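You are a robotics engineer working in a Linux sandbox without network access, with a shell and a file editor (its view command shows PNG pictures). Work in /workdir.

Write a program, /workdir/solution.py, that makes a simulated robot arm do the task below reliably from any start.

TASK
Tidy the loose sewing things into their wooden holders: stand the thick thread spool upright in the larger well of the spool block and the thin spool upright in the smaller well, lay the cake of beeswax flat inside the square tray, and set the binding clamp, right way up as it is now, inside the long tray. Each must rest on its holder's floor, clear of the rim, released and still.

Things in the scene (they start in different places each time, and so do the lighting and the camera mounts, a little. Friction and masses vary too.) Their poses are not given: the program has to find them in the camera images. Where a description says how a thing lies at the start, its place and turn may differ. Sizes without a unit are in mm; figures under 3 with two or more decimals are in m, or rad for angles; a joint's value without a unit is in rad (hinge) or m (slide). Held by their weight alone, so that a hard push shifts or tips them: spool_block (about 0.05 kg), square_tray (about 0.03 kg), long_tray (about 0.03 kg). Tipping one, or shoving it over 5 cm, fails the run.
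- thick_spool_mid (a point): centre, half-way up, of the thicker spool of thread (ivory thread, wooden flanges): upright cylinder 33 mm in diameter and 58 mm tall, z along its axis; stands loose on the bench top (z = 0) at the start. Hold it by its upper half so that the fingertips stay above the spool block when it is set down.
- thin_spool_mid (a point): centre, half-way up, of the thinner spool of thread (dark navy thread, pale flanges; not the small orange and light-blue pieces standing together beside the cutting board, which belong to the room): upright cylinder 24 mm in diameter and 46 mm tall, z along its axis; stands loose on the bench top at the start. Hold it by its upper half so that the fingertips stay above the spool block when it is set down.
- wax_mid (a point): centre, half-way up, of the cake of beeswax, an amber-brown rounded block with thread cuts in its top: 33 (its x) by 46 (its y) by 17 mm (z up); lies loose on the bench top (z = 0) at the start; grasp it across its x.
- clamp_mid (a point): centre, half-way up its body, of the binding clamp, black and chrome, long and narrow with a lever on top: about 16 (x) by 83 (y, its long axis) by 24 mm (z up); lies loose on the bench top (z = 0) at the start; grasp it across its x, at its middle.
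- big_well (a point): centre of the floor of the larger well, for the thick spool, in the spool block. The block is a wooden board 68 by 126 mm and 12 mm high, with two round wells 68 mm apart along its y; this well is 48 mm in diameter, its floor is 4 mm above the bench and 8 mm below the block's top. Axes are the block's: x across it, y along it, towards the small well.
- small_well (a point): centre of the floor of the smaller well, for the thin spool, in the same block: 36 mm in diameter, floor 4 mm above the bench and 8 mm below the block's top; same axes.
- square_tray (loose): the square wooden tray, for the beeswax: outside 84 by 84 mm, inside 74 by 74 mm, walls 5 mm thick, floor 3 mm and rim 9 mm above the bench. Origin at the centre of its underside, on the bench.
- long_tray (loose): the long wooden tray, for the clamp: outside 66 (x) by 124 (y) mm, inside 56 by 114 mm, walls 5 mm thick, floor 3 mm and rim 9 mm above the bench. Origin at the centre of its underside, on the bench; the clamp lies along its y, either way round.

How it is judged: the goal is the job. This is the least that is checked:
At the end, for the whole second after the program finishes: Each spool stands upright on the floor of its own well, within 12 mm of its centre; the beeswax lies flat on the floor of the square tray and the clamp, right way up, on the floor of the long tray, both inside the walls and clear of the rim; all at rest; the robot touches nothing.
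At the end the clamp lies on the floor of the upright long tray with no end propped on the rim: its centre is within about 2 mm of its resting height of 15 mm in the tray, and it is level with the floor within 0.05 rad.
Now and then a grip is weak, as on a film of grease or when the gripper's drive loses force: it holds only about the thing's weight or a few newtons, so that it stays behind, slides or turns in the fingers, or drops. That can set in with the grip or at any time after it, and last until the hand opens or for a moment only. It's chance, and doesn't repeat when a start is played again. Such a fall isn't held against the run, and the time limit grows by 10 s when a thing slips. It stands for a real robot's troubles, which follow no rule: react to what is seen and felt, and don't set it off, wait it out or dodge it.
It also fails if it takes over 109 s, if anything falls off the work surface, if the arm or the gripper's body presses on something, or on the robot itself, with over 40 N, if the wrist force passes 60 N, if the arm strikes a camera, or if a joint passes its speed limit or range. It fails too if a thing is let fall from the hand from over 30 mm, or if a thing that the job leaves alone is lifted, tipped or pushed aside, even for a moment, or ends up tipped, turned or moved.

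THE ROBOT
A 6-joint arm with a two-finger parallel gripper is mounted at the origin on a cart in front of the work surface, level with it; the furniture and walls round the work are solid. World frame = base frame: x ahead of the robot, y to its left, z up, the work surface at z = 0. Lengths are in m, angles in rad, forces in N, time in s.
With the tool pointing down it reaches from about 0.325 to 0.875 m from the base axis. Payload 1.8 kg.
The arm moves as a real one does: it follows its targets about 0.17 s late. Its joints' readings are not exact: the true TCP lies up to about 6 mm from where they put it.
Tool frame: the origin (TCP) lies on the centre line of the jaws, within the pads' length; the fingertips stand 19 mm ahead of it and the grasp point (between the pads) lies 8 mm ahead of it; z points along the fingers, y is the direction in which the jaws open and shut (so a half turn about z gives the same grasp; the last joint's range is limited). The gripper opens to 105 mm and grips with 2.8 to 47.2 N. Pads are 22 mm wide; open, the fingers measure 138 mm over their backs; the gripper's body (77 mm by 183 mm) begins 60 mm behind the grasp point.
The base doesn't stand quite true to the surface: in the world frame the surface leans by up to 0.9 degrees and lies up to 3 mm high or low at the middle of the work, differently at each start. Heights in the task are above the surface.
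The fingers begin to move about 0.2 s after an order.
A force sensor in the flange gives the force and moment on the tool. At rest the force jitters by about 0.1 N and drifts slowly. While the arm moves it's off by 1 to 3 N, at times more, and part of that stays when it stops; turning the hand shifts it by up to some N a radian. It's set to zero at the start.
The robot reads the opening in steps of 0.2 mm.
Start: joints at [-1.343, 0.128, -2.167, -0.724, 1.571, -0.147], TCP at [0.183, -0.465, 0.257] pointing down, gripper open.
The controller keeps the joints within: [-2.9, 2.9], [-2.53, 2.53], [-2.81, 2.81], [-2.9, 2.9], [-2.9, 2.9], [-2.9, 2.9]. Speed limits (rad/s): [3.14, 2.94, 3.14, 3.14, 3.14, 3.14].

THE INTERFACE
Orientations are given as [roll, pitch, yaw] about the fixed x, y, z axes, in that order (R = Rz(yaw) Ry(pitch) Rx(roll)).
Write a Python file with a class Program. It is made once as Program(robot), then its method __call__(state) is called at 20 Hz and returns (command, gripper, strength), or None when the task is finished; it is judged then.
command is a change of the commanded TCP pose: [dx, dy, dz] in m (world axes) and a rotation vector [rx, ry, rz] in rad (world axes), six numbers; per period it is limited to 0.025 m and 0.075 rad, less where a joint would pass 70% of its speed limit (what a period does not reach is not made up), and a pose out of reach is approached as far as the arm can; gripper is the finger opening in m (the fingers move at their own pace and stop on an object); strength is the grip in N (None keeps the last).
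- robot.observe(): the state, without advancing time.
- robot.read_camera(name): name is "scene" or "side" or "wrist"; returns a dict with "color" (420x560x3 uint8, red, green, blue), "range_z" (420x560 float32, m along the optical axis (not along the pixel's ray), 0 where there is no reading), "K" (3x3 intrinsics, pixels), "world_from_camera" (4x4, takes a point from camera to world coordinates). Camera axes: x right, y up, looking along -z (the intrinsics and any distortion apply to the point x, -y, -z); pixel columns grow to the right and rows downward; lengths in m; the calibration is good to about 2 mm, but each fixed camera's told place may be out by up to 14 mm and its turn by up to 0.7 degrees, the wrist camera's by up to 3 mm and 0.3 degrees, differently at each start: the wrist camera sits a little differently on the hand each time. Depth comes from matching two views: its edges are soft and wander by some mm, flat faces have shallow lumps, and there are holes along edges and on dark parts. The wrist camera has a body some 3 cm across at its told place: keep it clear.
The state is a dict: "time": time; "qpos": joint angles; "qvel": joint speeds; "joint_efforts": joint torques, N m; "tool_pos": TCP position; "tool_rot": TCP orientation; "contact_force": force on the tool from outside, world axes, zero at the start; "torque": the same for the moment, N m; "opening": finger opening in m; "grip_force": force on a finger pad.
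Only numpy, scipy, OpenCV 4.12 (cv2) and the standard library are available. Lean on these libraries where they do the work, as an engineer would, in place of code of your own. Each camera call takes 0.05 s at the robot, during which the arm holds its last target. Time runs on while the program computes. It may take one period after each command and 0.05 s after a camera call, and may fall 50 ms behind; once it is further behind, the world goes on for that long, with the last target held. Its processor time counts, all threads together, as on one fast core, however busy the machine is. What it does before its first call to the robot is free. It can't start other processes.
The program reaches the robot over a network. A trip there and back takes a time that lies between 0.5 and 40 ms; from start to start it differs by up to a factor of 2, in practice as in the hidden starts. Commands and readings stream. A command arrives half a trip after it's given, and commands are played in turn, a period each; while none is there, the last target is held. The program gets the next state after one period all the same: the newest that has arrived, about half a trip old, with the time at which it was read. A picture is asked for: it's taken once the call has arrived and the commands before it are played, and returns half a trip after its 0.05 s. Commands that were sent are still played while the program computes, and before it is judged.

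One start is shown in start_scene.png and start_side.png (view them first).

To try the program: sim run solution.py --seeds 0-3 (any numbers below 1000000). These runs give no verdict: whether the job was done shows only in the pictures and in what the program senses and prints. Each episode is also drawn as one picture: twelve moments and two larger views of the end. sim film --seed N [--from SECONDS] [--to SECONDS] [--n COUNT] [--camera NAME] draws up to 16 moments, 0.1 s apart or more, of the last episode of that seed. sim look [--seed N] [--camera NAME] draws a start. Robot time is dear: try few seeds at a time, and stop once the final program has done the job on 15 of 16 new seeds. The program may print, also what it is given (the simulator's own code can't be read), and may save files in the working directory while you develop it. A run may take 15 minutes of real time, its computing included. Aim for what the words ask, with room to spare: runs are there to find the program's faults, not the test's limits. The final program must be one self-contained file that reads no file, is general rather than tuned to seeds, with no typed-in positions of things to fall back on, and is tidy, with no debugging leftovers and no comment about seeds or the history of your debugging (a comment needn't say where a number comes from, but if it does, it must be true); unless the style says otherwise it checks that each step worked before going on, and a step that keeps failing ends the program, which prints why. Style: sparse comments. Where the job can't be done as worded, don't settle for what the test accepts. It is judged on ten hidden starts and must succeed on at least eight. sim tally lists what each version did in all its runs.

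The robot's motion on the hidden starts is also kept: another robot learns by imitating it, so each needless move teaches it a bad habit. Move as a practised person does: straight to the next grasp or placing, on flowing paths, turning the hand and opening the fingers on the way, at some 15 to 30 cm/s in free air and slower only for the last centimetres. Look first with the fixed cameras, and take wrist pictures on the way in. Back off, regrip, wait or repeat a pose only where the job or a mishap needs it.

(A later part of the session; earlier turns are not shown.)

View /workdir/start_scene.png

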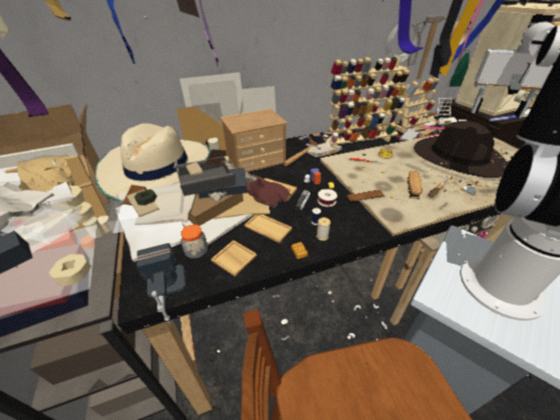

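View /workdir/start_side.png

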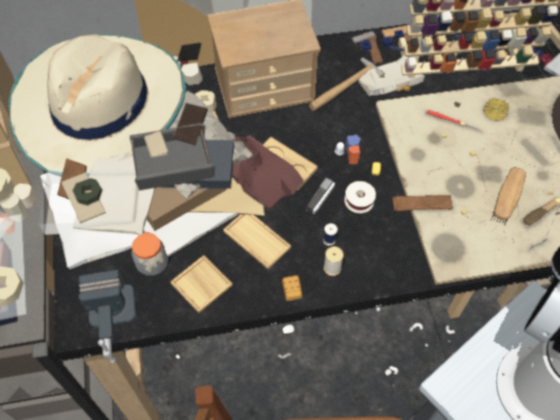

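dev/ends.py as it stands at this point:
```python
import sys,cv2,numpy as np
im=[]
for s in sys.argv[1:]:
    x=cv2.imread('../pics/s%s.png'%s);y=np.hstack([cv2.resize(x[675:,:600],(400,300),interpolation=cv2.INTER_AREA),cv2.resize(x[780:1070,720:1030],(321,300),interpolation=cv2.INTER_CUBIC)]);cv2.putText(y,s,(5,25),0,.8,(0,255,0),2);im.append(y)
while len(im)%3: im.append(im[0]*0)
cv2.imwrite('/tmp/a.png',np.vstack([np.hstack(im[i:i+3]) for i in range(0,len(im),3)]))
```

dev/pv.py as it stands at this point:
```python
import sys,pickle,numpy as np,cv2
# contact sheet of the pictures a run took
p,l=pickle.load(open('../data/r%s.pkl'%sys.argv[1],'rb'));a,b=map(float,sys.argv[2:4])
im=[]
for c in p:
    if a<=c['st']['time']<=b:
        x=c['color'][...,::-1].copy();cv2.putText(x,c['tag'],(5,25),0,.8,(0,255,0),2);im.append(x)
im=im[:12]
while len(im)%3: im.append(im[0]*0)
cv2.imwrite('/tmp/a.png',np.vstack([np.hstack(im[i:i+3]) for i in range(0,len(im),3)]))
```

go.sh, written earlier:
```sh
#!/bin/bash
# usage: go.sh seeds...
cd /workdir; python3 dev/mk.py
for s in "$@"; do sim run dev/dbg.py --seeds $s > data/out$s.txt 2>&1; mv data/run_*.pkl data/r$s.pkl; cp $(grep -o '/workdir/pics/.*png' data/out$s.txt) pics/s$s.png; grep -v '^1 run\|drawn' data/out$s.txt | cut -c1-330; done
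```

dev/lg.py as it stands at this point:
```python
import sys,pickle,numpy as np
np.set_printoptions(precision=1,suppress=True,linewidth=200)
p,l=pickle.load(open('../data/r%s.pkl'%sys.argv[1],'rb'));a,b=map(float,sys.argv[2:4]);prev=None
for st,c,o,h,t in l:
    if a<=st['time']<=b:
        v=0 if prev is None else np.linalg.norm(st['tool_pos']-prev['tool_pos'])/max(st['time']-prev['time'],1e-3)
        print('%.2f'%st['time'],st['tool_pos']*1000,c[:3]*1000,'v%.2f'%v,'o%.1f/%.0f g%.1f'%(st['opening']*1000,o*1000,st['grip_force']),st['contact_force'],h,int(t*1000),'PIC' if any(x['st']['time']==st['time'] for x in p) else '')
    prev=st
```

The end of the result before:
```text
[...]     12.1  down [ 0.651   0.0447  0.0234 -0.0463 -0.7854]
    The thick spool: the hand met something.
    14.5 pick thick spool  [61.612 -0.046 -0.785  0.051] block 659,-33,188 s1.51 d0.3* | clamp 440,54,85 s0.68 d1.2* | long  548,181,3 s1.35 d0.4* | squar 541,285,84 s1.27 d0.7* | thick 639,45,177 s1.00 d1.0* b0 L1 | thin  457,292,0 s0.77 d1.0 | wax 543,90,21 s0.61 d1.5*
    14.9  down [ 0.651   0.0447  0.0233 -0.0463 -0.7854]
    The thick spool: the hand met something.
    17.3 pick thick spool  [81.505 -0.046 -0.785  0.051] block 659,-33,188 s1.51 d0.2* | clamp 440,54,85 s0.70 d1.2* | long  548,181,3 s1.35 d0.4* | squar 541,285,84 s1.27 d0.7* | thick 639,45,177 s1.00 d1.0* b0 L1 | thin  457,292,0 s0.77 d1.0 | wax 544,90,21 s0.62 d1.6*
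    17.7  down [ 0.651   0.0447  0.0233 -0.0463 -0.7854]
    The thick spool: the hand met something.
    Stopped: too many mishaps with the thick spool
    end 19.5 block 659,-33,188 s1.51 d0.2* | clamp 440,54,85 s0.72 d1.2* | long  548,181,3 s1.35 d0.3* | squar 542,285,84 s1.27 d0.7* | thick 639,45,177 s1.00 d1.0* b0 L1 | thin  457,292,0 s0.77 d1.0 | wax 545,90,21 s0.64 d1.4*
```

```bash
cd /workdir/dev; ./go.sh 10 11 14 18 20 21 22 25 27 29 | grep -v ' hold \|shows True\| held\|released\| down ' | cut -c1-220; python3 ends.py 10 11 14 18 20 21 22 25 27 29
```

View /tmp/a.png

```text
seed 10: ran (32.79 s, 0.1 s of it while the program computed)
  peaks (forces smoothed over 0.04 s; joint_speed as a share of its limit): {'wrist_N': 12.58, 'joint_speed': 0.45}
  printed:
    0.3 pick thick spool  [ 1.979 -1.196  0.     0.051] block 627,-36,178 s0.75 d2.9 | clamp 428,32,90 s0.69 d1.1 | squar 557,300,5 s0.72 d1.2 | thick 502,112,0 s0.93 d0.7 | thin  567,88,0 s0.43 d1.0 | wax 423,167,148 s0
    7.0 pick wax  [ 1.611 -0.555  0.     0.051] 
        sits [-1.1  1.9] base 3.8 False
    12.6 pick thin spool  [3.547 0.628 0.25  0.042] 
        shows None
    17.1 peek block 630,-63,179 s0.77 d0.2* | clamp 432,12,85 s0.62 d0.9* | squar 568,275,6 s1.24 d0.2*
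        sits [-3.8 -1. ] base 3.9 False
       at [ 0.6566 -0.0868  0.09   -1.6103 -0.5   ] [-0.38  0.78 -1.7  -0.74  2.04  1.19]
    20.6 pick clamp  [ 8.038 -1.661  0.25   0.031] 
    The clamp was stopped 4 mm above its seat.
    The clamp was stopped 5 mm above its seat.
        shows None
    end 31.5 block 630,-63,179 s0.77 d0.1* | long  610,165,177 s0.49 d0.9* | squar 568,275,6 s1.24 d0.2*
seed 11: ran (30.33 s, 0.1 s of it while the program computed)
  peaks (forces smoothed over 0.04 s; joint_speed as a share of its limit): {'wrist_N': 6.63, 'joint_speed': 0.51}
  printed:
    0.4 pick thick spool  [ 2.365 -1.196  0.     0.051] block 600,293,181 s0.88 d1.9 | clamp 462,105,-0 s0.77 d1.2 | long  589,183,0 s0.87 d1.3 | squar 679,-128,85 s0.71 d1.4 | thick 436,20,0 s0.86 d1.3 | thin  640,105,0
    6.7 peek block 585,292,181 s0.96 d3.0 | clamp 445,103,1 s0.65 d1.2* | long  575,183,1 s1.03 d0.6* | squar 664,-130,85 s0.71 d1.7 | thin  622,102,0 s0.60 d1.0* | wax 415,193,75 s0.63 d1.1*
       at [ 0.4916  0.011   0.09   -2.7068 -0.5   ] [-0.25  1.02 -2.51 -2.37  1.88  2.52]
    12.5 pick thin spool  [0.985 0.375 0.    0.042] 
    The thin spool: the grip has gone weak.
    17.8 pick wax  [0.944 1.317 0.    0.051] 
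        sits [-1.8  0. ] base 3.6 False
    23.1 pick clamp  [2.211 0.    0.    0.038] 
        sits [2.2 0.3] base 2.0 False
    end 29.0 block 583,290,181 s1.24 d0.3* | long  574,181,0 s1.03 d0.2* | squar 655,-128,84 s0.94 d0.3*
seed 14: ran (23.83 s, 0.12 s of it while the program computed)
  peaks (forces smoothed over 0.04 s; joint_speed as a share of its limit): {'wrist_N': 3.55, 'joint_speed': 0.45}
  printed:
    0.3 pick wax  [ 2.44  -2.116  0.     0.051] block 579,114,171 s0.69 d2.0 | clamp 459,86,140 s0.81 d2.3 | long  600,272,173 s0.92 d2.3 | squar 691,-20,5 s0.93 d1.5 | thick 430,178,0 s0.92 d0.0 | thin  483,205,0 s0.82 
    7.3 pick thin spool  [ 1.123 -1.998  0.     0.042] 
        sits [-7.2 -2.3] base 2.0 False
    12.1 pick thick spool  [ 0.387 -1.998  0.     0.051] 
        sits [-0.4  0.4] base 3.9 False
    16.5 pick clamp  [ 1.976 -0.705  0.25   0.038] 
        sits [-0.   1.6] base 3.9 False
        sits [-1.1  1.4] base 2.5 False
    end 22.5 block 572,118,172 s0.76 d0.2* | long  592,274,173 s1.07 d0.3* | squar 679,-30,4 s1.28 d0.3*
seed 18: ran (24.5 s, 0.12 s of it while the program computed)
  peaks (forces smoothed over 0.04 s; joint_speed as a share of its limit): {'wrist_N': 3.59, 'joint_speed': 0.66}
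  printed:
    0.4 pick wax  [ 2.019 -1.379  0.     0.051] block 610,292,180 s0.74 d1.4 | clamp 426,225,95 s0.95 d1.6 | long  542,183,5 s0.99 d0.9 | squar 670,-19,3 s0.92 d1.8 | thick 420,134,0 s0.94 d1.1 | thin  548,97,0 s0.86 d0.
    7.0 pick thin spool  [ 0.511 -1.543  0.     0.042] 
        sits [-0.3 -3.4] base 1.9 False
    The thin spool: the grip has gone weak.
    12.2 pick clamp  [ 1.308 -1.484  0.     0.038] 
        shows None
    17.4 pick thick spool  [ 3.547 -0.183  0.45   0.051] 
        sits [ 1.2 -2. ] base 2.2 False
    end 23.2 block 613,278,179 s0.80 d0.2* | long  542,168,5 s1.04 d0.1* | squar 670,-33,1 s1.04 d0.2*
seed 20: ran (24.57 s, 0.11 s of it while the program computed)
  peaks (forces smoothed over 0.04 s; joint_speed as a share of its limit): {'wrist_N': 4.46, 'joint_speed': 0.45}
  printed:
    0.4 pick thick spool  [ 1.981 -1.196  0.     0.051] block 564,305,199 s0.97 d1.7 | clamp 538,122,84 s0.86 d1.5 | long  642,51,175 s0.34 d1.9 | squar 660,-82,10 s0.83 d1.4 | thick 473,129,0 s0.82 d1.3 | thin  495,210,
    7.5 pick thin spool  [ 0.427 -1.196  0.     0.042] 
        sits [2.3 0.1] base 3.7 False
    11.4 pick clamp  [ 1.476 -1.658  0.     0.038] 
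        sits [0.2 1.2] base 3.8 False
    16.6 pick wax  [1.367 0.871 0.    0.051] 
        shows None
    The wax: the grip has gone weak.
        sits [ 2.3 -6.3] base 2.0 False
    end 23.3 block 547,312,198 s1.24 d0.2* | long  628,61,176 s0.85 d0.1* | squar 640,-73,9 s1.39 d0.2*
seed 21: ran (32.42 s, 0.1 s of it while the program computed)
  peaks (forces smoothed over 0.04 s; joint_speed as a share of its limit): {'wrist_N': 6.24, 'joint_speed': 0.48}
  printed:
    0.3 pick clamp  [ 2.838 -0.023  0.     0.038] block 623,-101,155 s0.70 d1.7 | clamp 589,23,-1 s0.70 d2.0 | long  571,279,4 s0.95 d2.1 | squar 545,175,84 s0.95 d1.5 | thick 380,157,0 s0.89 d0.3 | thin  447,130,0 s0.84
    6.7 peek block 637,-98,155 s0.79 d0.3* | long  587,282,3 s0.99 d15.0 | squar 560,178,84 s1.13 d0.4* | thick 395,160,0 s0.89 d0.3 | thin  462,132,0 s0.84 d0.2 | wax 450,58,65 s0.67 d0.7*
       at [ 0.4861  0.0162  0.09   -2.6959 -0.5   ] [-0.25  1.03 -2.53 -2.39  1.88  2.51]
    13.9 pick thick spool  [0.687 0.054 0.    0.051] 
        sits [-3.3 11.8] base 2.3 False
    19.9 pick wax  [1.916 1.104 0.    0.051] 
        sits [-2.7 -1.4] base 3.9 False
    25.3 pick thin spool  [ 5.424 -0.115  0.     0.042] 
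        sits [-0.8 -3.4] base 1.9 False
        sits [-2.3  0.6] base 4.0 False
    end 31.1 block 637,-98,155 s0.79 d0.2* | long  588,282,3 s1.41 d0.3* | squar 560,179,84 s1.13 d0.1*
seed 22: ran (24.94 s, 0.08 s of it while the program computed)
  peaks (forces smoothed over 0.04 s; joint_speed as a share of its limit): {'wrist_N': 3.9, 'joint_speed': 0.38}
  printed:
    0.4 pick thin spool  [ 2.169 -1.196  0.     0.042] block 617,1,190 s0.81 d1.9 | clamp 422,102,50 s0.84 d1.3 | long  521,227,172 s0.94 d2.2 | squar 520,323,5 s0.95 d0.5 | thick 617,100,0 s0.71 d0.0 | thin  416,220,0 s
    8.1 pick wax  [ 0.503 -1.177  0.     0.051] 
        sits [-0.8  1.7] base 3.4 False
    12.3 pick thick spool  [ 0.927 -1.989  0.     0.051] 
        sits [ 0.1 -4. ] base 1.9 False
    16.9 pick clamp  [ 1.683 -2.269  0.     0.038] 
        sits [0.1 0.6] base 3.5 False
        sits [-2.   2.3] base 2.2 False
    end 23.6 block 619,10,192 s1.52 d0.2* | long  525,227,173 s1.47 d0.1* | squar 523,323,6 s1.30 d0.2*
seed 25: ran (25.42 s, 0.08 s of it while the program computed)
  peaks (forces smoothed over 0.04 s; joint_speed as a share of its limit): {'wrist_N': 14.26, 'joint_speed': 0.64}
  printed:
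    0.3 pick clamp  [ 3.462 -1.694  0.     0.038] block 610,-95,170 s0.59 d1.6 | clamp 487,286,83 s0.77 d1.9 | long  548,184,6 s0.89 d2.1 | thin  504,67,0 s0.85 d1.5 | wax 420,120,48 s0.93 d1.0
    8.2 pick thick spool  [0.542 0.133 0.    0.051] 
        sits [2.6 1.3] base 2.1 False
    13.5 pick wax  [2.898 0.808 0.45  0.051] 
        sits [-0.5 -1.3] base 3.9 False
    18.7 pick thin spool  [5.438 1.664 0.    0.042] 
        shows None
        sits [-0.1  4.2] base 3.9 False
    end 24.1 block 616,-103,170 s1.39 d0.2* | long  551,176,7 s1.14 d0.2* | squar 627,79,6 s0.75 d0.2*
seed 27: ran (24.88 s, 0.09 s of it while the program computed)
  peaks (forces smoothed over 0.04 s; joint_speed as a share of its limit): {'wrist_N': 10.0, 'joint_speed': 0.47}
  printed:
    0.4 pick thin spool  [ 2.063 -1.981  0.     0.042] block 554,177,170 s0.90 d1.4 | clamp 430,75,95 s0.88 d1.2 | long  658,46,175 s0.22 d1.9 | squar 540,303,85 s1.00 d1.4 | thick 525,40,0 s0.62 d0.4 | thin  595,-53,0 s
    7.6 pick thick spool  [ 0.648 -2.243  0.     0.051] 
        sits [-0.8  2.7] base 3.8 False
    The thick spool: the grip has gone weak.
    12.8 pick wax  [ 0.968 -2.454  0.     0.051] 
        sits [0.4 1.6] base 3.9 False
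    17.0 pick clamp  [ 6.468 -1.569  0.25   0.038] 
        sits [-3.2  0.9] base 2.1 False
        sits [ 5.9 10.2] base 2.6 False
    end 23.6 block 567,175,169 s1.00 d0.2* | long  670,49,175 s0.90 d0.3* | squar 548,303,85 s1.42 d0.3*
seed 29: ran (26.53 s, 0.08 s of it while the program computed)
  peaks (forces smoothed over 0.04 s; joint_speed as a share of its limit): {'wrist_N': 14.95, 'joint_speed': 0.44}
  printed:
    0.3 pick wax  [ 2.447 -1.169  0.     0.051] block 556,308,186 s0.92 d2.0 | clamp 420,19,84 s0.64 d2.0 | long  656,38,98 s0.24 d2.9 | squar 527,85,85 s0.96 d0.6 | thin  632,153,0 s0.77 d0.3 | wax 517,203,113 s0.96 d1.
    7.0 pick thick spool  [ 0.456 -1.606  0.     0.051] 
        sits [-1.5 -2.6] base 2.0 False
    11.2 pick thin spool  [ 1.804 -2.653 -0.25   0.042] 
        sits [-0.3  0.3] base 4.1 False
    16.2 pick clamp  [ 3.705 -1.745  0.25   0.038] 
        sits [0.2 1.2] base 3.9 False
    The clamp was stopped 5 mm above its seat.
    end 25.2 block 553,305,187 s1.03 d0.2* | long  692,0,3 s0.58 d0.2* | squar 527,83,-2 s1.44 d0.2*
```

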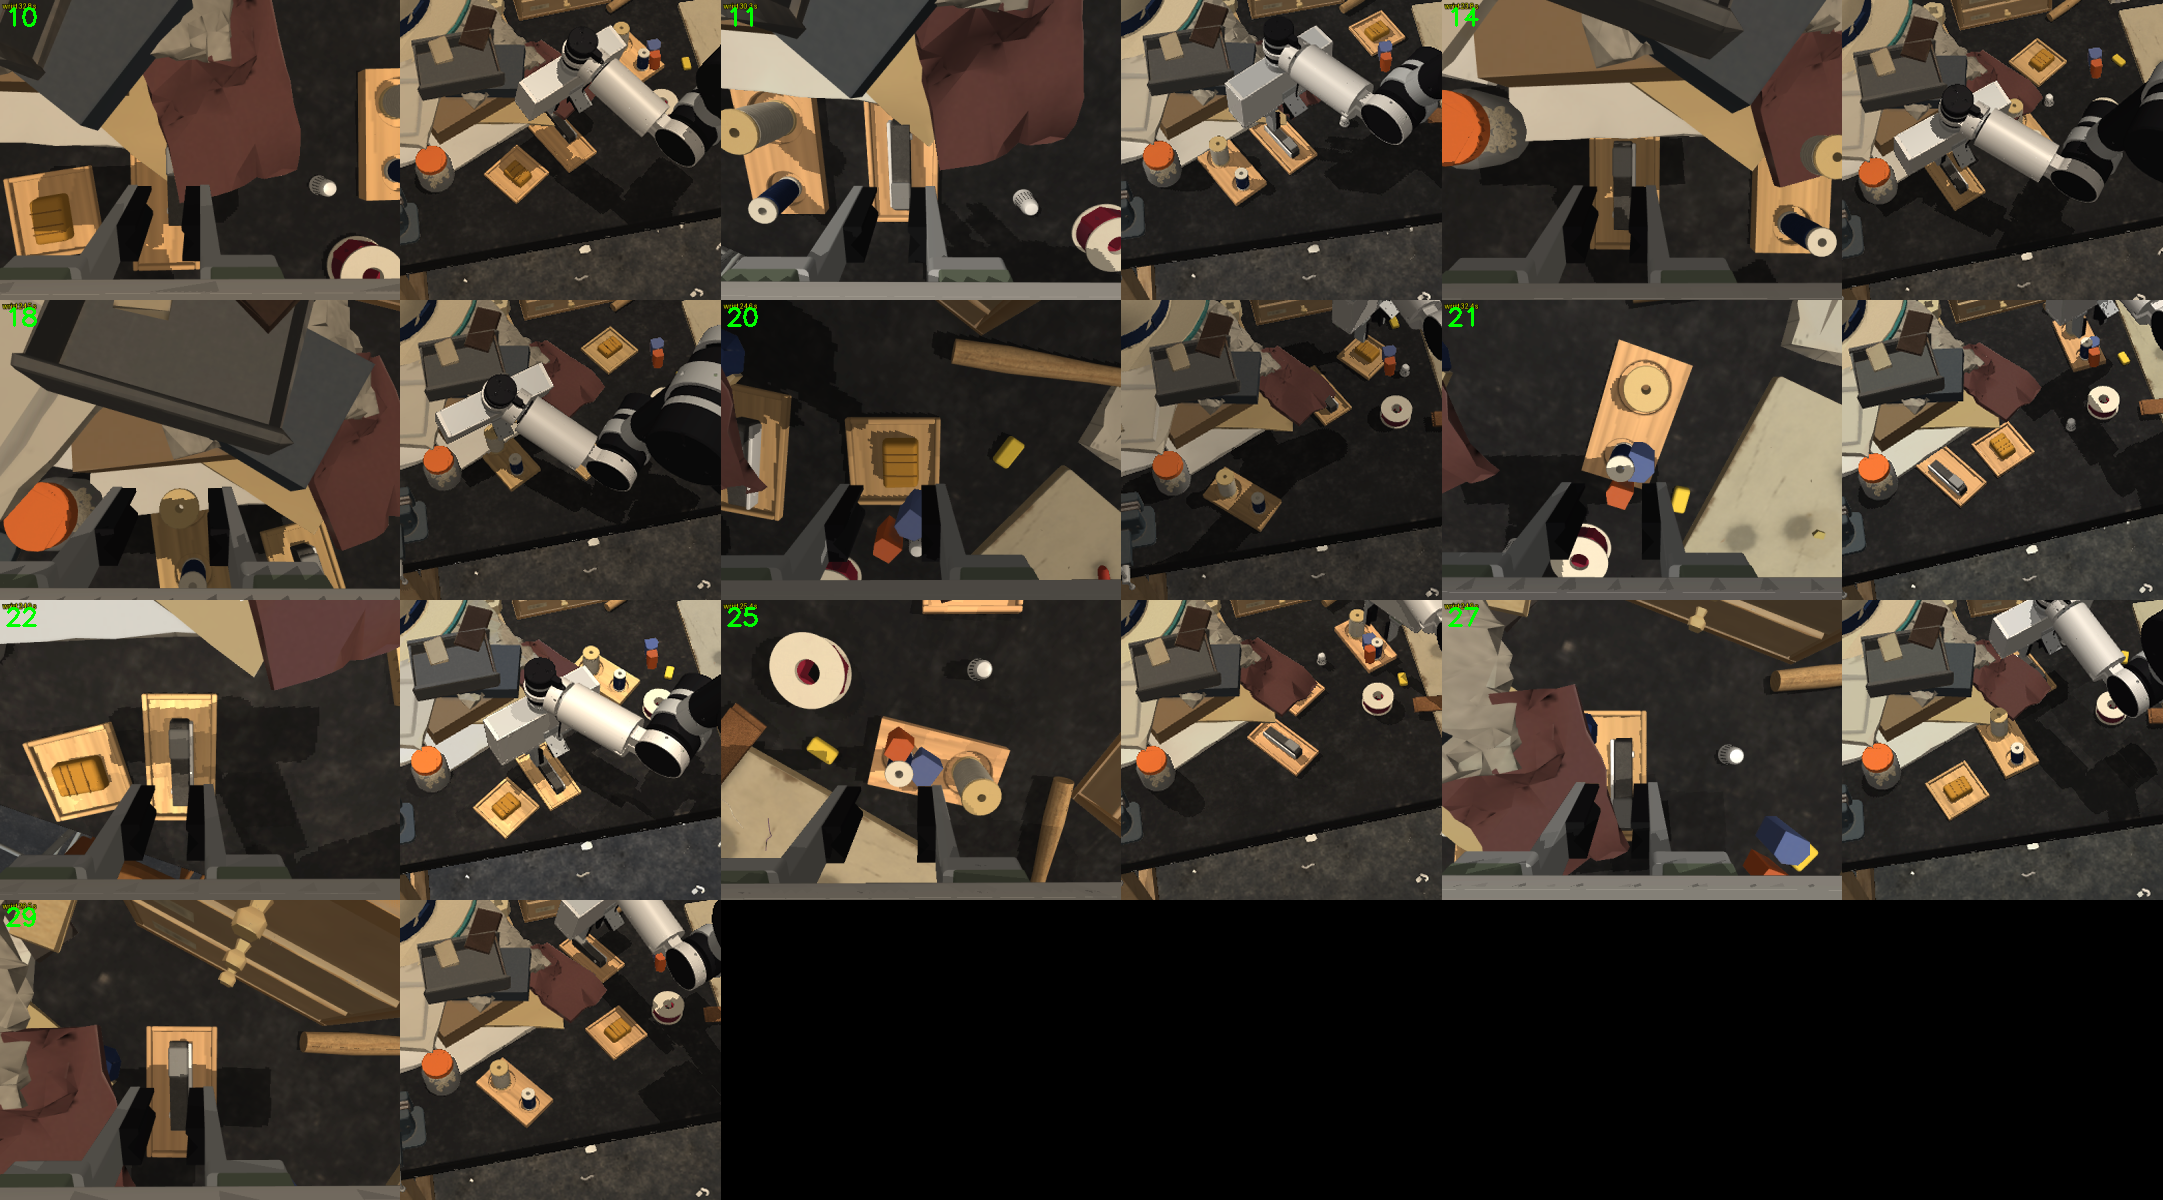

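```bash
cd /workdir/dev; sed -n '/pick clamp/,$p' ../data/out10.txt | cut -c1-150;  sed -n '/pick clamp/,$p' ../data/out29.txt | cut -c1-150; grep -B3 -A4 weak ../data/out{11,18,20,27}.txt | cut -c1-120; python3 lg.py 29 20.2 21.6;  python3 pv.py 11 2 10; cp /tmp/a.png /tmp/b.png; python3 pv.py 29 17 26
```

View /tmp/a.png

View /tmp/b.png

```text
    20.6 pick clamp  [ 8.038 -1.661  0.25   0.031] 
    21.7  down [ 0.4328  0.015   0.0264 -1.6601  0.25  ]
    23.0  held 0.015879 17.9
        hold [-4.309  27.5317] -> (array([-4.1, 27.6]), 0.25, False) 15 ms
        hold [-4.1004 27.5674] -> (array([-4. , 27.6]), 0.25, False) 15 ms
    24.6  down [ 0.6064  0.1541  0.0283 -0.0483  0.25  ]
    The clamp was stopped 4 mm above its seat.
        hold [-4.0425 27.6327] -> (array([-3.9, 27.6]), 0.25, False) 16 ms
        hold [-3.8746 27.6377] -> (array([-4. , 27.6]), 0.25, False) 15 ms
    26.9  down [ 0.5984  0.1547  0.0279 -0.0487  0.25  ]
    The clamp was stopped 5 mm above its seat.
        hold [-4.0296 27.559 ] -> (array([-3.6, 27.5]), 0.25, False) 15 ms
        hold [-3.6467 27.492 ] -> (array([-3.4, 27.5]), 0.25, False) 19 ms
    29.2  down [ 0.5903  0.1522  0.0277 -0.0466  0.25  ]
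    30.5  released, push [ 0.4 -0.1  1.4]
        shows None
    end 31.5 block 630,-63,179 s0.77 d0.1* | long  610,165,177 s0.49 d0.9* | squar 568,275,6 s1.24 d0.2*
seed 10 drawn, picture: /workdir/pics/film_30_10.png
1 run
    16.2 pick clamp  [ 3.705 -1.745  0.25   0.038] 
        sits [0.2 1.2] base 3.9 False
        shows True
    17.7  down [ 0.4206  0.0181  0.0272 -1.7453  0.25  ]
    19.0  held 0.015879 18.0
        hold [-4.2107 27.4825] -> (array([-4.1, 27.3]), 0.25, False) 15 ms
        hold [-4.0828 27.3359] -> (array([-4.2, 27.4]), 0.25, False) 15 ms
    20.3  down [ 0.6564  0.0253  0.0292 -1.4918  0.25  ]
    The clamp was stopped 5 mm above its seat.
        hold [-4.2108 27.3635] -> (array([-4. , 27.5]), 0.25, False) 15 ms
        hold [-3.9627 27.4564] -> (array([-4.3, 27.4]), 0.25, False) 19 ms
        hold [-4.3011 27.4044] -> (array([-3.9, 27.5]), 0.25, False) 15 ms
    23.2  down [0.6956 0.0021 0.0292 0.0496 0.25  ]
    24.3  released, push [-0.3  0.2  0.3]
        shows True
    end 25.2 block 553,305,187 s1.03 d0.2* | long  692,0,3 s0.58 d0.2* | squar 527,83,-2 s1.44 d0.2*
seed 29 drawn, picture: /workdir/pics/film_39_29.png
1 run
../data/out11.txt-    15.1  held 0.022914 18.0
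../data/out11.txt-        hold [-0.3966 44.3032] -> (array([-2.1, 45.2]), 0.0, False) 7 ms
../data/out11.txt-        hold [-2.0941 45.1717] -> (array([-2. , 45.2]), 0.0, False) 8 ms
../data/out11.txt:    The thin spool: the grip has gone weak.
../data/out11.txt-        hold [-2.0075 45.1809] -> (array([-2.5, 49.2]), 0.0, False) 7 ms
../data/out11.txt-    16.8  down [0.5483 0.292  0.0461 0.3748 0.    ]
../data/out11.txt-    17.8  released, push [0.5 0.  0.2]
../data/out11.txt-    17.8 pick wax  [0.944 1.317 0.    0.051] 
--
../data/out18.txt-    7.8  down [ 0.5485  0.0804  0.0431 -1.5435  0.    ]
../data/out18.txt-    9.1  held 0.022914 18.0
../data/out18.txt-        hold [-0.5266 44.2814] -> (array([-1.9, 44.9]), 0.0, False) 7 ms
../data/out18.txt:    The thin spool: the grip has gone weak.
../data/out18.txt-        hold [-1.8895 44.8627] -> (array([-2. , 49.2]), 0.0, False) 7 ms
../data/out18.txt-        hold [-2.0093 49.212 ] -> (array([-1.7, 49.1]), 0.0, False) 7 ms
../data/out18.txt-    11.2  down [ 0.5784  0.2776  0.0527 -1.0199  0.    ]
../data/out18.txt-    12.2  released, push [-0.1 -0.9 -0.9]
--
../data/out20.txt-        shows None
../data/out20.txt-    17.7  down [0.4521 0.055  0.0245 0.8706 0.    ]
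../data/out20.txt-    19.0  held 0.030351 18.0
../data/out20.txt:    The wax: the grip has gone weak.
../data/out20.txt-    19.1  down [0.4527 0.0545 0.0248 0.8706 0.    ]
../data/out20.txt-    19.4  released, push [0.7 0.5 0. ]
../data/out20.txt-    19.4  down [0.4527 0.0545 0.0248 0.8706 0.    ]
../data/out20.txt-        hold [-0.0075 26.2308] -> (array([-1.2, 26.9]), 0.0, False) 11 ms
--
../data/out27.txt-        shows True
../data/out27.txt-    8.4  down [ 0.5377  0.035   0.0504 -2.2432  0.    ]
../data/out27.txt-    9.8  held 0.031959 18.0
../data/out27.txt:    The thick spool: the grip has gone weak.
../data/out27.txt-    9.9  down [ 0.5376  0.0345  0.0503 -2.2432  0.    ]
../data/out27.txt-    10.2  released, push [ 0.1  0.4 -0.1]
../data/out27.txt-    10.2  down [ 0.5376  0.0345  0.0503 -2.2432  0.    ]
../data/out27.txt-        hold [-0.4318 52.9246] -> (array([-3.5, 52.4]), 0.0, False) 7 ms
20.21 [565.7  16.7  96.8] [618.4  25.5  94.3] v0.16 o15.9/0 g18.0 [ 0.6 -2.7 -0.8] clamp 0 
20.26 [575.7  17.1  97.4] [630.7  25.7  94.1] v0.20 o15.9/0 g18.0 [ 0.1 -4.1 -0.7] clamp 6 
20.31 [587.5  17.4  98.1] [641.2  25.7  93. ] v0.24 o15.9/0 g18.0 [-0.4 -4.2 -1.7] clamp 0 
20.36 [600.1  17.6  98.6] [648.9  25.5  90.4] v0.25 o15.9/0 g18.0 [ 1.4 -2.5  0.1] clamp 0 
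20.41 [612.6  17.8  98.7] [653.5  25.4  86.1] v0.25 o15.9/0 g18.0 [ 1.8 -3.3 -0.6] clamp 0 
20.46 [624.5  17.9  98.3] [655.7  25.3  80.3] v0.24 o15.9/0 g18.0 [ 2.1 -3.9  0.2] clamp 0 
20.51 [635.   17.8  97.2] [656.4  25.3  73.7] v0.21 o15.9/0 g18.0 [ 1.2 -3.5 -0.4] clamp 0 
20.56 [643.3  17.7  95. ] [656.4  25.3  66.7] v0.17 o15.9/0 g18.0 [ 2.2 -3.1  0.1] clamp 0 
20.61 [649.2  17.6  91.2] [656.4  25.3  59.9] v0.14 o15.9/0 g18.0 [ 2.6 -3.   0.2] clamp 0 
20.66 [652.1  17.6  85.3] [656.4  25.3  53.6] v0.13 o15.9/0 g18.0 [ 1.8 -3.   0. ] clamp 0 
20.71 [653.3  17.6  78.4] [656.4  25.3  48. ] v0.14 o15.9/0 g18.0 [ 0.7 -3.2 -1.6] clamp 0 
20.76 [654.3  17.6  71.9] [656.4  25.3  43.6] v0.13 o15.9/0 g18.0 [ 1.  -3.5 -0.4] clamp 0 
20.81 [655.   17.6  65.4] [656.4  25.3  40.1] v0.13 o15.9/0 g18.0 [ 1.1 -2.7 -1.1] clamp 0 
20.86 [655.4  17.6  59.1] [656.4  25.3  37.4] v0.13 o15.9/0 g18.0 [ 1.4 -2.7 -1. ] clamp 0 
20.91 [655.6  18.1  53.2] [656.4  25.3  35. ] v0.12 o15.9/0 g18.0 [ 1.  -2.5 -1. ] clamp 0 
20.96 [655.7  19.1  47.9] [656.4  25.3  32.8] v0.11 o15.9/0 g18.0 [ 1.2 -3.1 -0.9] clamp 0 
21.01 [655.7  20.3  43.5] [656.4  25.3  30.9] v0.09 o15.9/0 g18.0 [ 1.  -2.5 -1. ] clamp 0 
21.06 [655.8  21.5  40. ] [656.4  25.3  29.3] v0.07 o15.9/0 g18.0 [ 1.4 -2.5 -0.2] clamp 0 
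21.11 [656.   22.4  37.3] [656.4  25.3  28.3] v0.06 o15.9/0 g18.0 [ 0.9 -2.8 -0.5] clamp 0 
21.16 [656.3  23.2  35.2] [656.4  25.3  27.7] v0.04 o15.9/0 g18.0 [ 0.7 -2.4 -0.7] clamp 0 
21.21 [657.2  23.6  34.4] [657.2  23.6  36.9] v0.03 o15.9/0 g18.0 [-1.5 -2.1 11.7] clamp 0 
21.26 [658.6  23.9  34.3] [657.2  23.6  38.3] v0.03 o15.9/0 g18.0 [-2.6 -2.7 14.1] clamp 0 
21.31 [659.3  24.   34.3] [657.2  23.6  41.1] v0.01 o15.9/0 g18.0 [-2.2 -2.5 14.4] clamp 0 
21.36 [659.3  24.1  34.4] [657.2  23.6  45.8] v0.00 o15.9/0 g18.0 [-1.3 -2.4 11.6] clamp 0 
21.41 [659.2  24.1  34.6] [657.2  23.6  51.4] v0.01 o15.9/0 g18.0 [ 1.8 -2.6  0.3] clamp 0 
21.46 [658.5  24.1  35.1] [657.2  23.6  57. ] v0.02 o15.9/0 g18.0 [ 0.8 -2.7 -1.7] clamp 0 
21.51 [658.2  24.1  37.3] [657.2  23.6  61.7] v0.04 o15.9/0 g18.0 [ 0.8 -2.7 -1.9] clamp 0 
21.56 [658.8  24.1  41.9] [657.2  23.6  64.5] v0.09 o15.9/0 g18.0 [ 1.3 -2.4 -1.4] clamp 0
```

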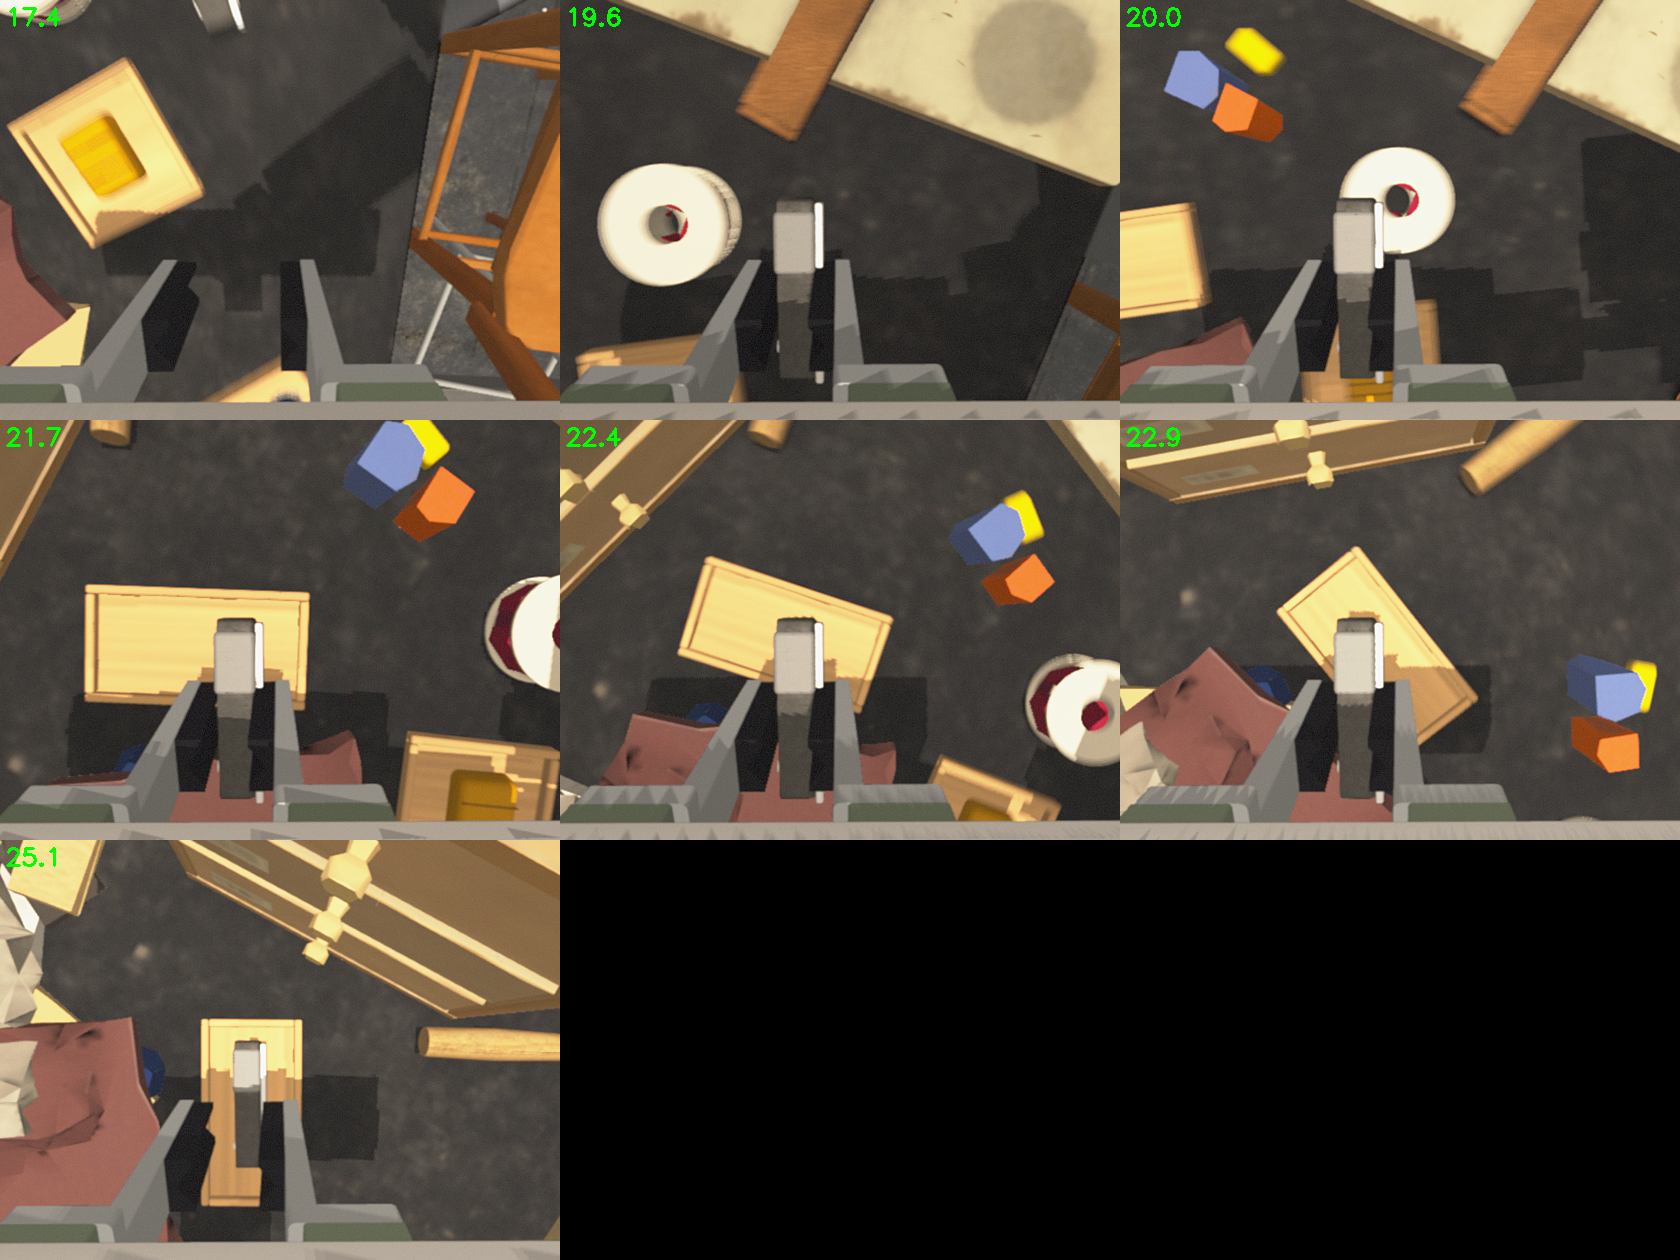

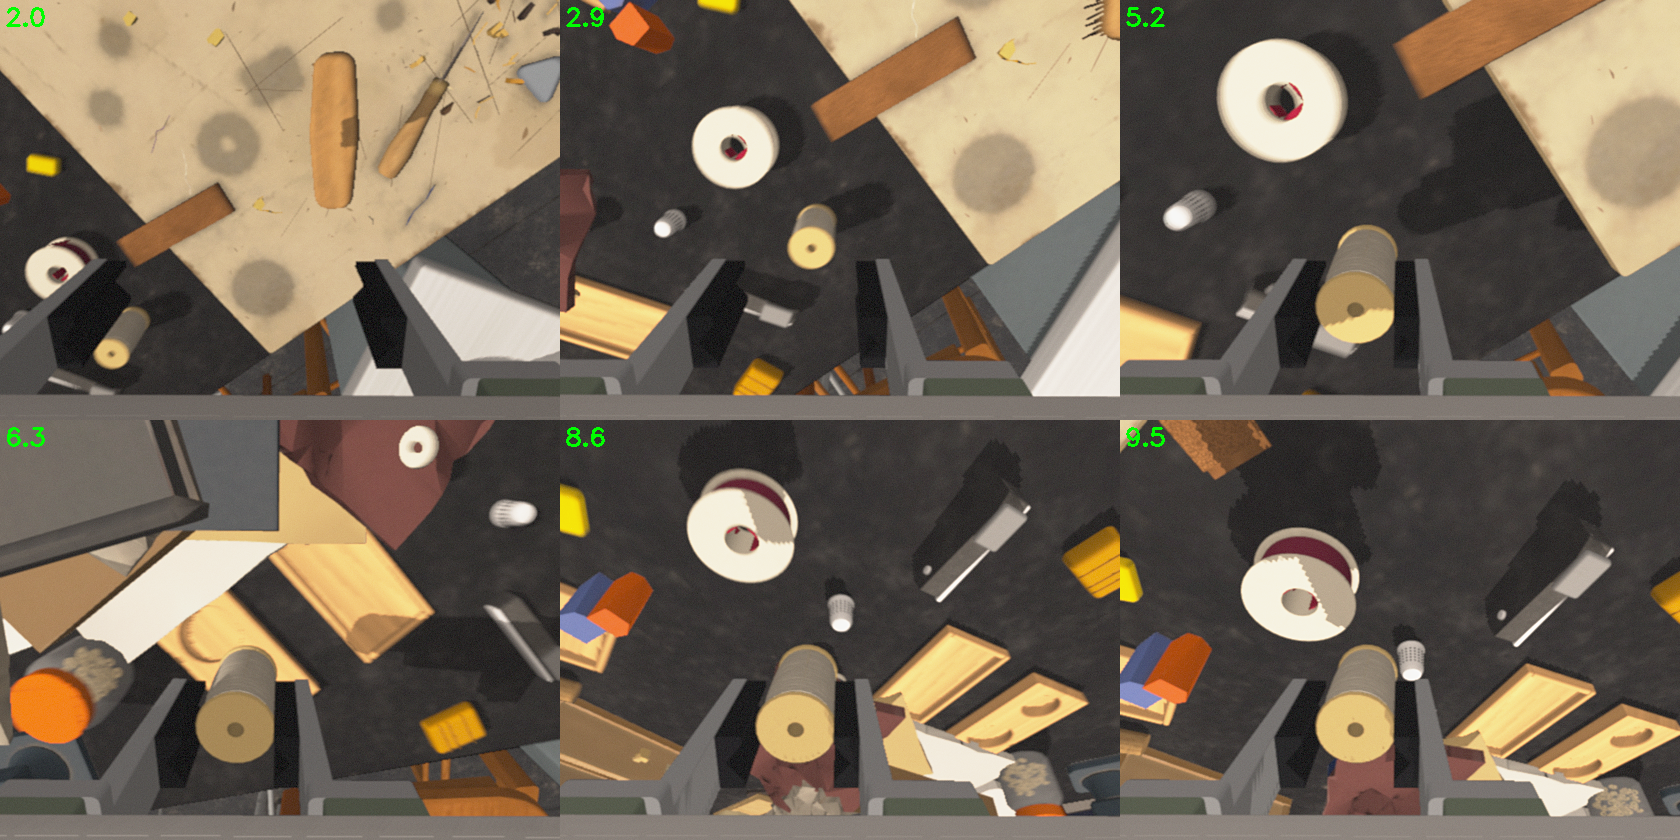

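```bash
cd /workdir/dev; cat > trk.py <<'E'
import sys,pickle,glob,re,numpy as np
np.set_printoptions(precision=1,suppress=True,linewidth=200)
R={0:[],1:[]}
for s in sys.argv[1:]:
    p,l=pickle.load(open('../data/r%s.pkl'%s,'rb'));T=np.array([x[0]['time'] for x in l]);P=np.array([x[0]['tool_pos'] for x in l])
    for m in re.finditer(r'([\d.]+)  down \[(.*)\]',open('../data/out%s.txt'%s).read()):
        t=float(m[1]);g=np.array(m[2].split(),float);i=np.searchsorted(T,t);held=l[min(i+2,len(l)-1)][3] is not None
        if P[i,2]<g[2]+.03: continue
        row=[]
        for h in (.03,.022,.015,.009,.003):
            j=i+np.argmax(P[i:i+60,2]<g[2]+h);row.append(np.linalg.norm(P[j,:2]-g[:2])*1000)
        R[held].append(row)
        if row[3]>3.5 or row[1]>5.5: print(s,t,held,np.array(row))
for k in R: a=np.array(R[k]);print(k,len(a),np.median(a,0),np.percentile(a,90,0),a.max(0))
E
python3 trk.py 4 5 6 7 10 11 14 18 20 21 22 25 27 29 24 28 0 1 2 33; python3 - <<'E'
import pickle,numpy as np
np.set_printoptions(precision=4,suppress=True,linewidth=200)
p,l=pickle.load(open('../data/r29.pkl','rb'))
for st,c,*_ in l:
    if 19.7<st['time']<21.25: print(round(st['time'],2),st['qpos'],c[:2],st['joint_efforts'][0].round(2))
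E
```

```text
4 10.8 True [12.3  8.   6.4  4.   1.8]
4 13.2 False [9.6 6.4 4.6 3.2 0.8]
5 13.0 False [7.  6.3 5.1 4.2 1.6]
5 16.1 True [9.6 6.6 5.4 1.8 0.6]
6 10.1 False [6.8 5.7 4.4 3.6 1.5]
6 12.2 True [9.  7.6 5.2 3.3 2. ]
6 20.3 False [5.6 4.8 4.3 3.9 2. ]
10 8.6 False [11.9  9.3  7.3  6.2  2.9]
10 21.7 False [5.7 4.3 4.3 4.6 4.5]
10 29.2 True [5.1 5.3 5.3 3.7 0.8]
11 11.3 True [8.1 6.8 4.5 2.2 1.1]
11 18.8 False [7.9 6.9 5.1 3.  1.3]
11 22.0 True [7.7 6.3 4.7 2.5 0.5]
11 24.6 False [9.7 8.4 6.6 4.7 2.8]
14 9.2 False [3.9 3.8 3.8 3.8 3.2]
14 12.9 False [9.3 8.6 8.1 6.6 3.2]
14 15.3 True [9.2 8.6 5.9 3.2 0.9]
14 17.9 False [8.5 5.8 5.3 4.8 2.5]
18 7.8 False [9.1 7.6 6.1 4.7 2.1]
18 13.1 False [8.1 7.1 5.6 3.7 1.6]
18 18.4 False [5.  5.  4.9 3.9 1.9]
20 17.7 False [10.7  6.9  5.1  4.2  1.9]
21 15.6 False [4.8 4.5 4.1 3.7 2.4]
21 18.9 True [9.8 7.  5.3 2.7 0.6]
21 21.4 False [11.1  9.   8.1  6.1  2.9]
21 24.0 True [5.9 5.8 4.9 2.9 1.2]
21 26.1 False [7.6 6.1 5.4 3.5 1.3]
22 18.2 False [10.1  8.9  7.2  5.3  2.4]
25 9.2 False [6.  5.2 4.6 4.1 2.1]
25 12.4 True [3.8 3.8 3.7 3.7 2.2]
25 17.4 True [8.6 7.6 5.6 4.7 3. ]
25 19.7 False [5.4 5.  4.3 3.5 2.2]
25 21.9 True [7.9 8.  7.1 5.2 3.4]
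27 13.7 False [8.  6.  5.2 3.7 1.3]
27 16.0 True [7.8 6.6 5.9 3.6 1.6]
27 18.3 False [8.4 6.5 5.8 4.  1.4]
29 12.5 False [7.  6.3 5.3 3.  0.7]
29 15.2 True [5.  2.1 3.2 4.  2.1]
29 17.7 False [7.4 6.2 5.3 4.1 1.8]
29 20.3 True [ 7.8  6.2  5.   2.9 69.3]
24 24.8 False [7.4 7.3 5.7 3.4 0.9]
28 5.4 True [14.8 10.5  8.7  5.5  2.5]
28 12.7 False [3.5 4.1 4.9 5.7 5.7]
28 15.2 True [7.6 7.  5.  4.  1.8]
0 6.5 False [6.2 5.7 4.8 3.6 1.2]
0 15.0 True [9.  7.8 4.7 2.3 0.3]
0 17.6 False [9.6 8.5 6.9 5.2 2.4]
0 25.0 True [7.9 6.8 4.8 3.9 1.9]
1 11.7 False [1.3 1.8 3.4 5.3 3.4]
1 21.1 False [4.7 3.9 3.6 3.6 3.3]
1 24.0 True [10.3  8.8  6.3  4.1  1.9]
2 20.0 True [3.8 1.7 2.9 3.9 3.2]
33 11.4 False [8.4 7.4 6.  5.6 3.4]
33 18.8 False [8.4 6.7 5.3 3.  1.8]
33 21.5 True [11.2  6.4  4.8  2.9  1.5]
33 24.7 False [3.5 4.  4.4 4.7 3.1]
0 82 [4.9 4.2 3.7 3.  1.6] [9.  7.3 5.8 4.8 3.1] [11.9  9.3  8.1  6.6  5.7]
1 83 [3.8 2.6 2.  1.7 0.8] [8.9 7.  5.3 3.9 2.4] [14.8 10.5  8.7  5.5 69.3]
19.74 [-0.0175  0.6527 -2.4032 -1.459   1.3229  1.6984] [0.5117 0.0216] 3.61
19.79 [-0.0175  0.6487 -2.38   -1.4301  1.3228  1.6917] [0.5248 0.0222] 6.07
19.84 [-0.0175  0.6466 -2.3511 -1.3976  1.3226  1.6837] [0.538  0.0227] 8.65
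19.89 [-0.0175  0.6457 -2.3171 -1.3637  1.3223  1.6747] [0.5513 0.0232] 11.16
19.94 [-0.0175  0.6457 -2.28   -1.3294  1.3221  1.665 ] [0.5647 0.0237] 13.57
19.99 [-0.0174  0.6457 -2.2411 -1.2956  1.3219  1.6548] [0.5781 0.0242] 13.98
20.11 [-0.0151  0.6523 -2.1507 -1.2284  1.3214  1.6323] [0.5916 0.0248] 11.61
20.16 [-0.0143  0.6581 -2.1235 -1.2094  1.3213  1.6251] [0.6051 0.0252] 11.81
20.21 [-0.0135  0.6656 -2.0967 -1.1895  1.3213  1.6173] [0.6184 0.0255] 11.86
20.26 [-0.0127  0.6755 -2.064  -1.1681  1.3212  1.6082] [0.6307 0.0257] 11.82
20.31 [-0.0119  0.6882 -2.0262 -1.146   1.3211  1.5974] [0.6412 0.0257] 11.78
20.36 [-0.0113  0.7032 -1.9858 -1.124   1.321   1.5846] [0.6489 0.0255] 11.65
20.41 [-0.0107  0.7195 -1.9453 -1.1036  1.3211  1.5696] [0.6535 0.0254] 11.58
20.46 [-0.0104  0.7365 -1.9069 -1.0867  1.3211  1.5531] [0.6557 0.0253] 11.56
20.51 [-0.0104  0.7537 -1.8734 -1.075   1.3211  1.5366] [0.6564 0.0253] 11.59
20.56 [-0.0104  0.7709 -1.8467 -1.0696  1.3211  1.5219] [0.6564 0.0253] 11.23
20.61 [-0.0104  0.7876 -1.8272 -1.0691  1.3211  1.5103] [0.6564 0.0253] 10.93
20.66 [-0.0104  0.8041 -1.8142 -1.0691  1.3211  1.5022] [0.6564 0.0253] 10.78
20.71 [-0.0104  0.8204 -1.8066 -1.0734  1.3211  1.497 ] [0.6564 0.0253] 10.76
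20.76 [-0.0104  0.8365 -1.8018 -1.0844  1.3211  1.4938] [0.6564 0.0253] 10.79
20.81 [-0.0104  0.8521 -1.7983 -1.0966  1.3211  1.492 ] [0.6564 0.0253] 11.15
20.86 [-0.0104  0.8671 -1.7955 -1.1088  1.3211  1.4909] [0.6564 0.0253] 15.18
20.91 [-0.0096  0.8811 -1.793  -1.1205  1.3211  1.4903] [0.6564 0.0253] 13.96
20.96 [-0.008   0.8935 -1.7908 -1.1305  1.3211  1.49  ] [0.6564 0.0253] 12.84
21.01 [-0.0062  0.9039 -1.789  -1.1388  1.3211  1.4899] [0.6564 0.0253] 12.11
21.06 [-0.0044  0.9123 -1.7873 -1.1458  1.3211  1.4898] [0.6564 0.0253] 11.7
21.11 [-0.003   0.9191 -1.7859 -1.1518  1.3211  1.4897] [0.6564 0.0253] 11.45
21.16 [-0.0018  0.9246 -1.7845 -1.157   1.3211  1.4897] [0.6564 0.0253] 11.43
21.21 [-0.0011  0.9288 -1.7828 -1.1634  1.3207  1.4894] [0.6572 0.0236] 11.73
```

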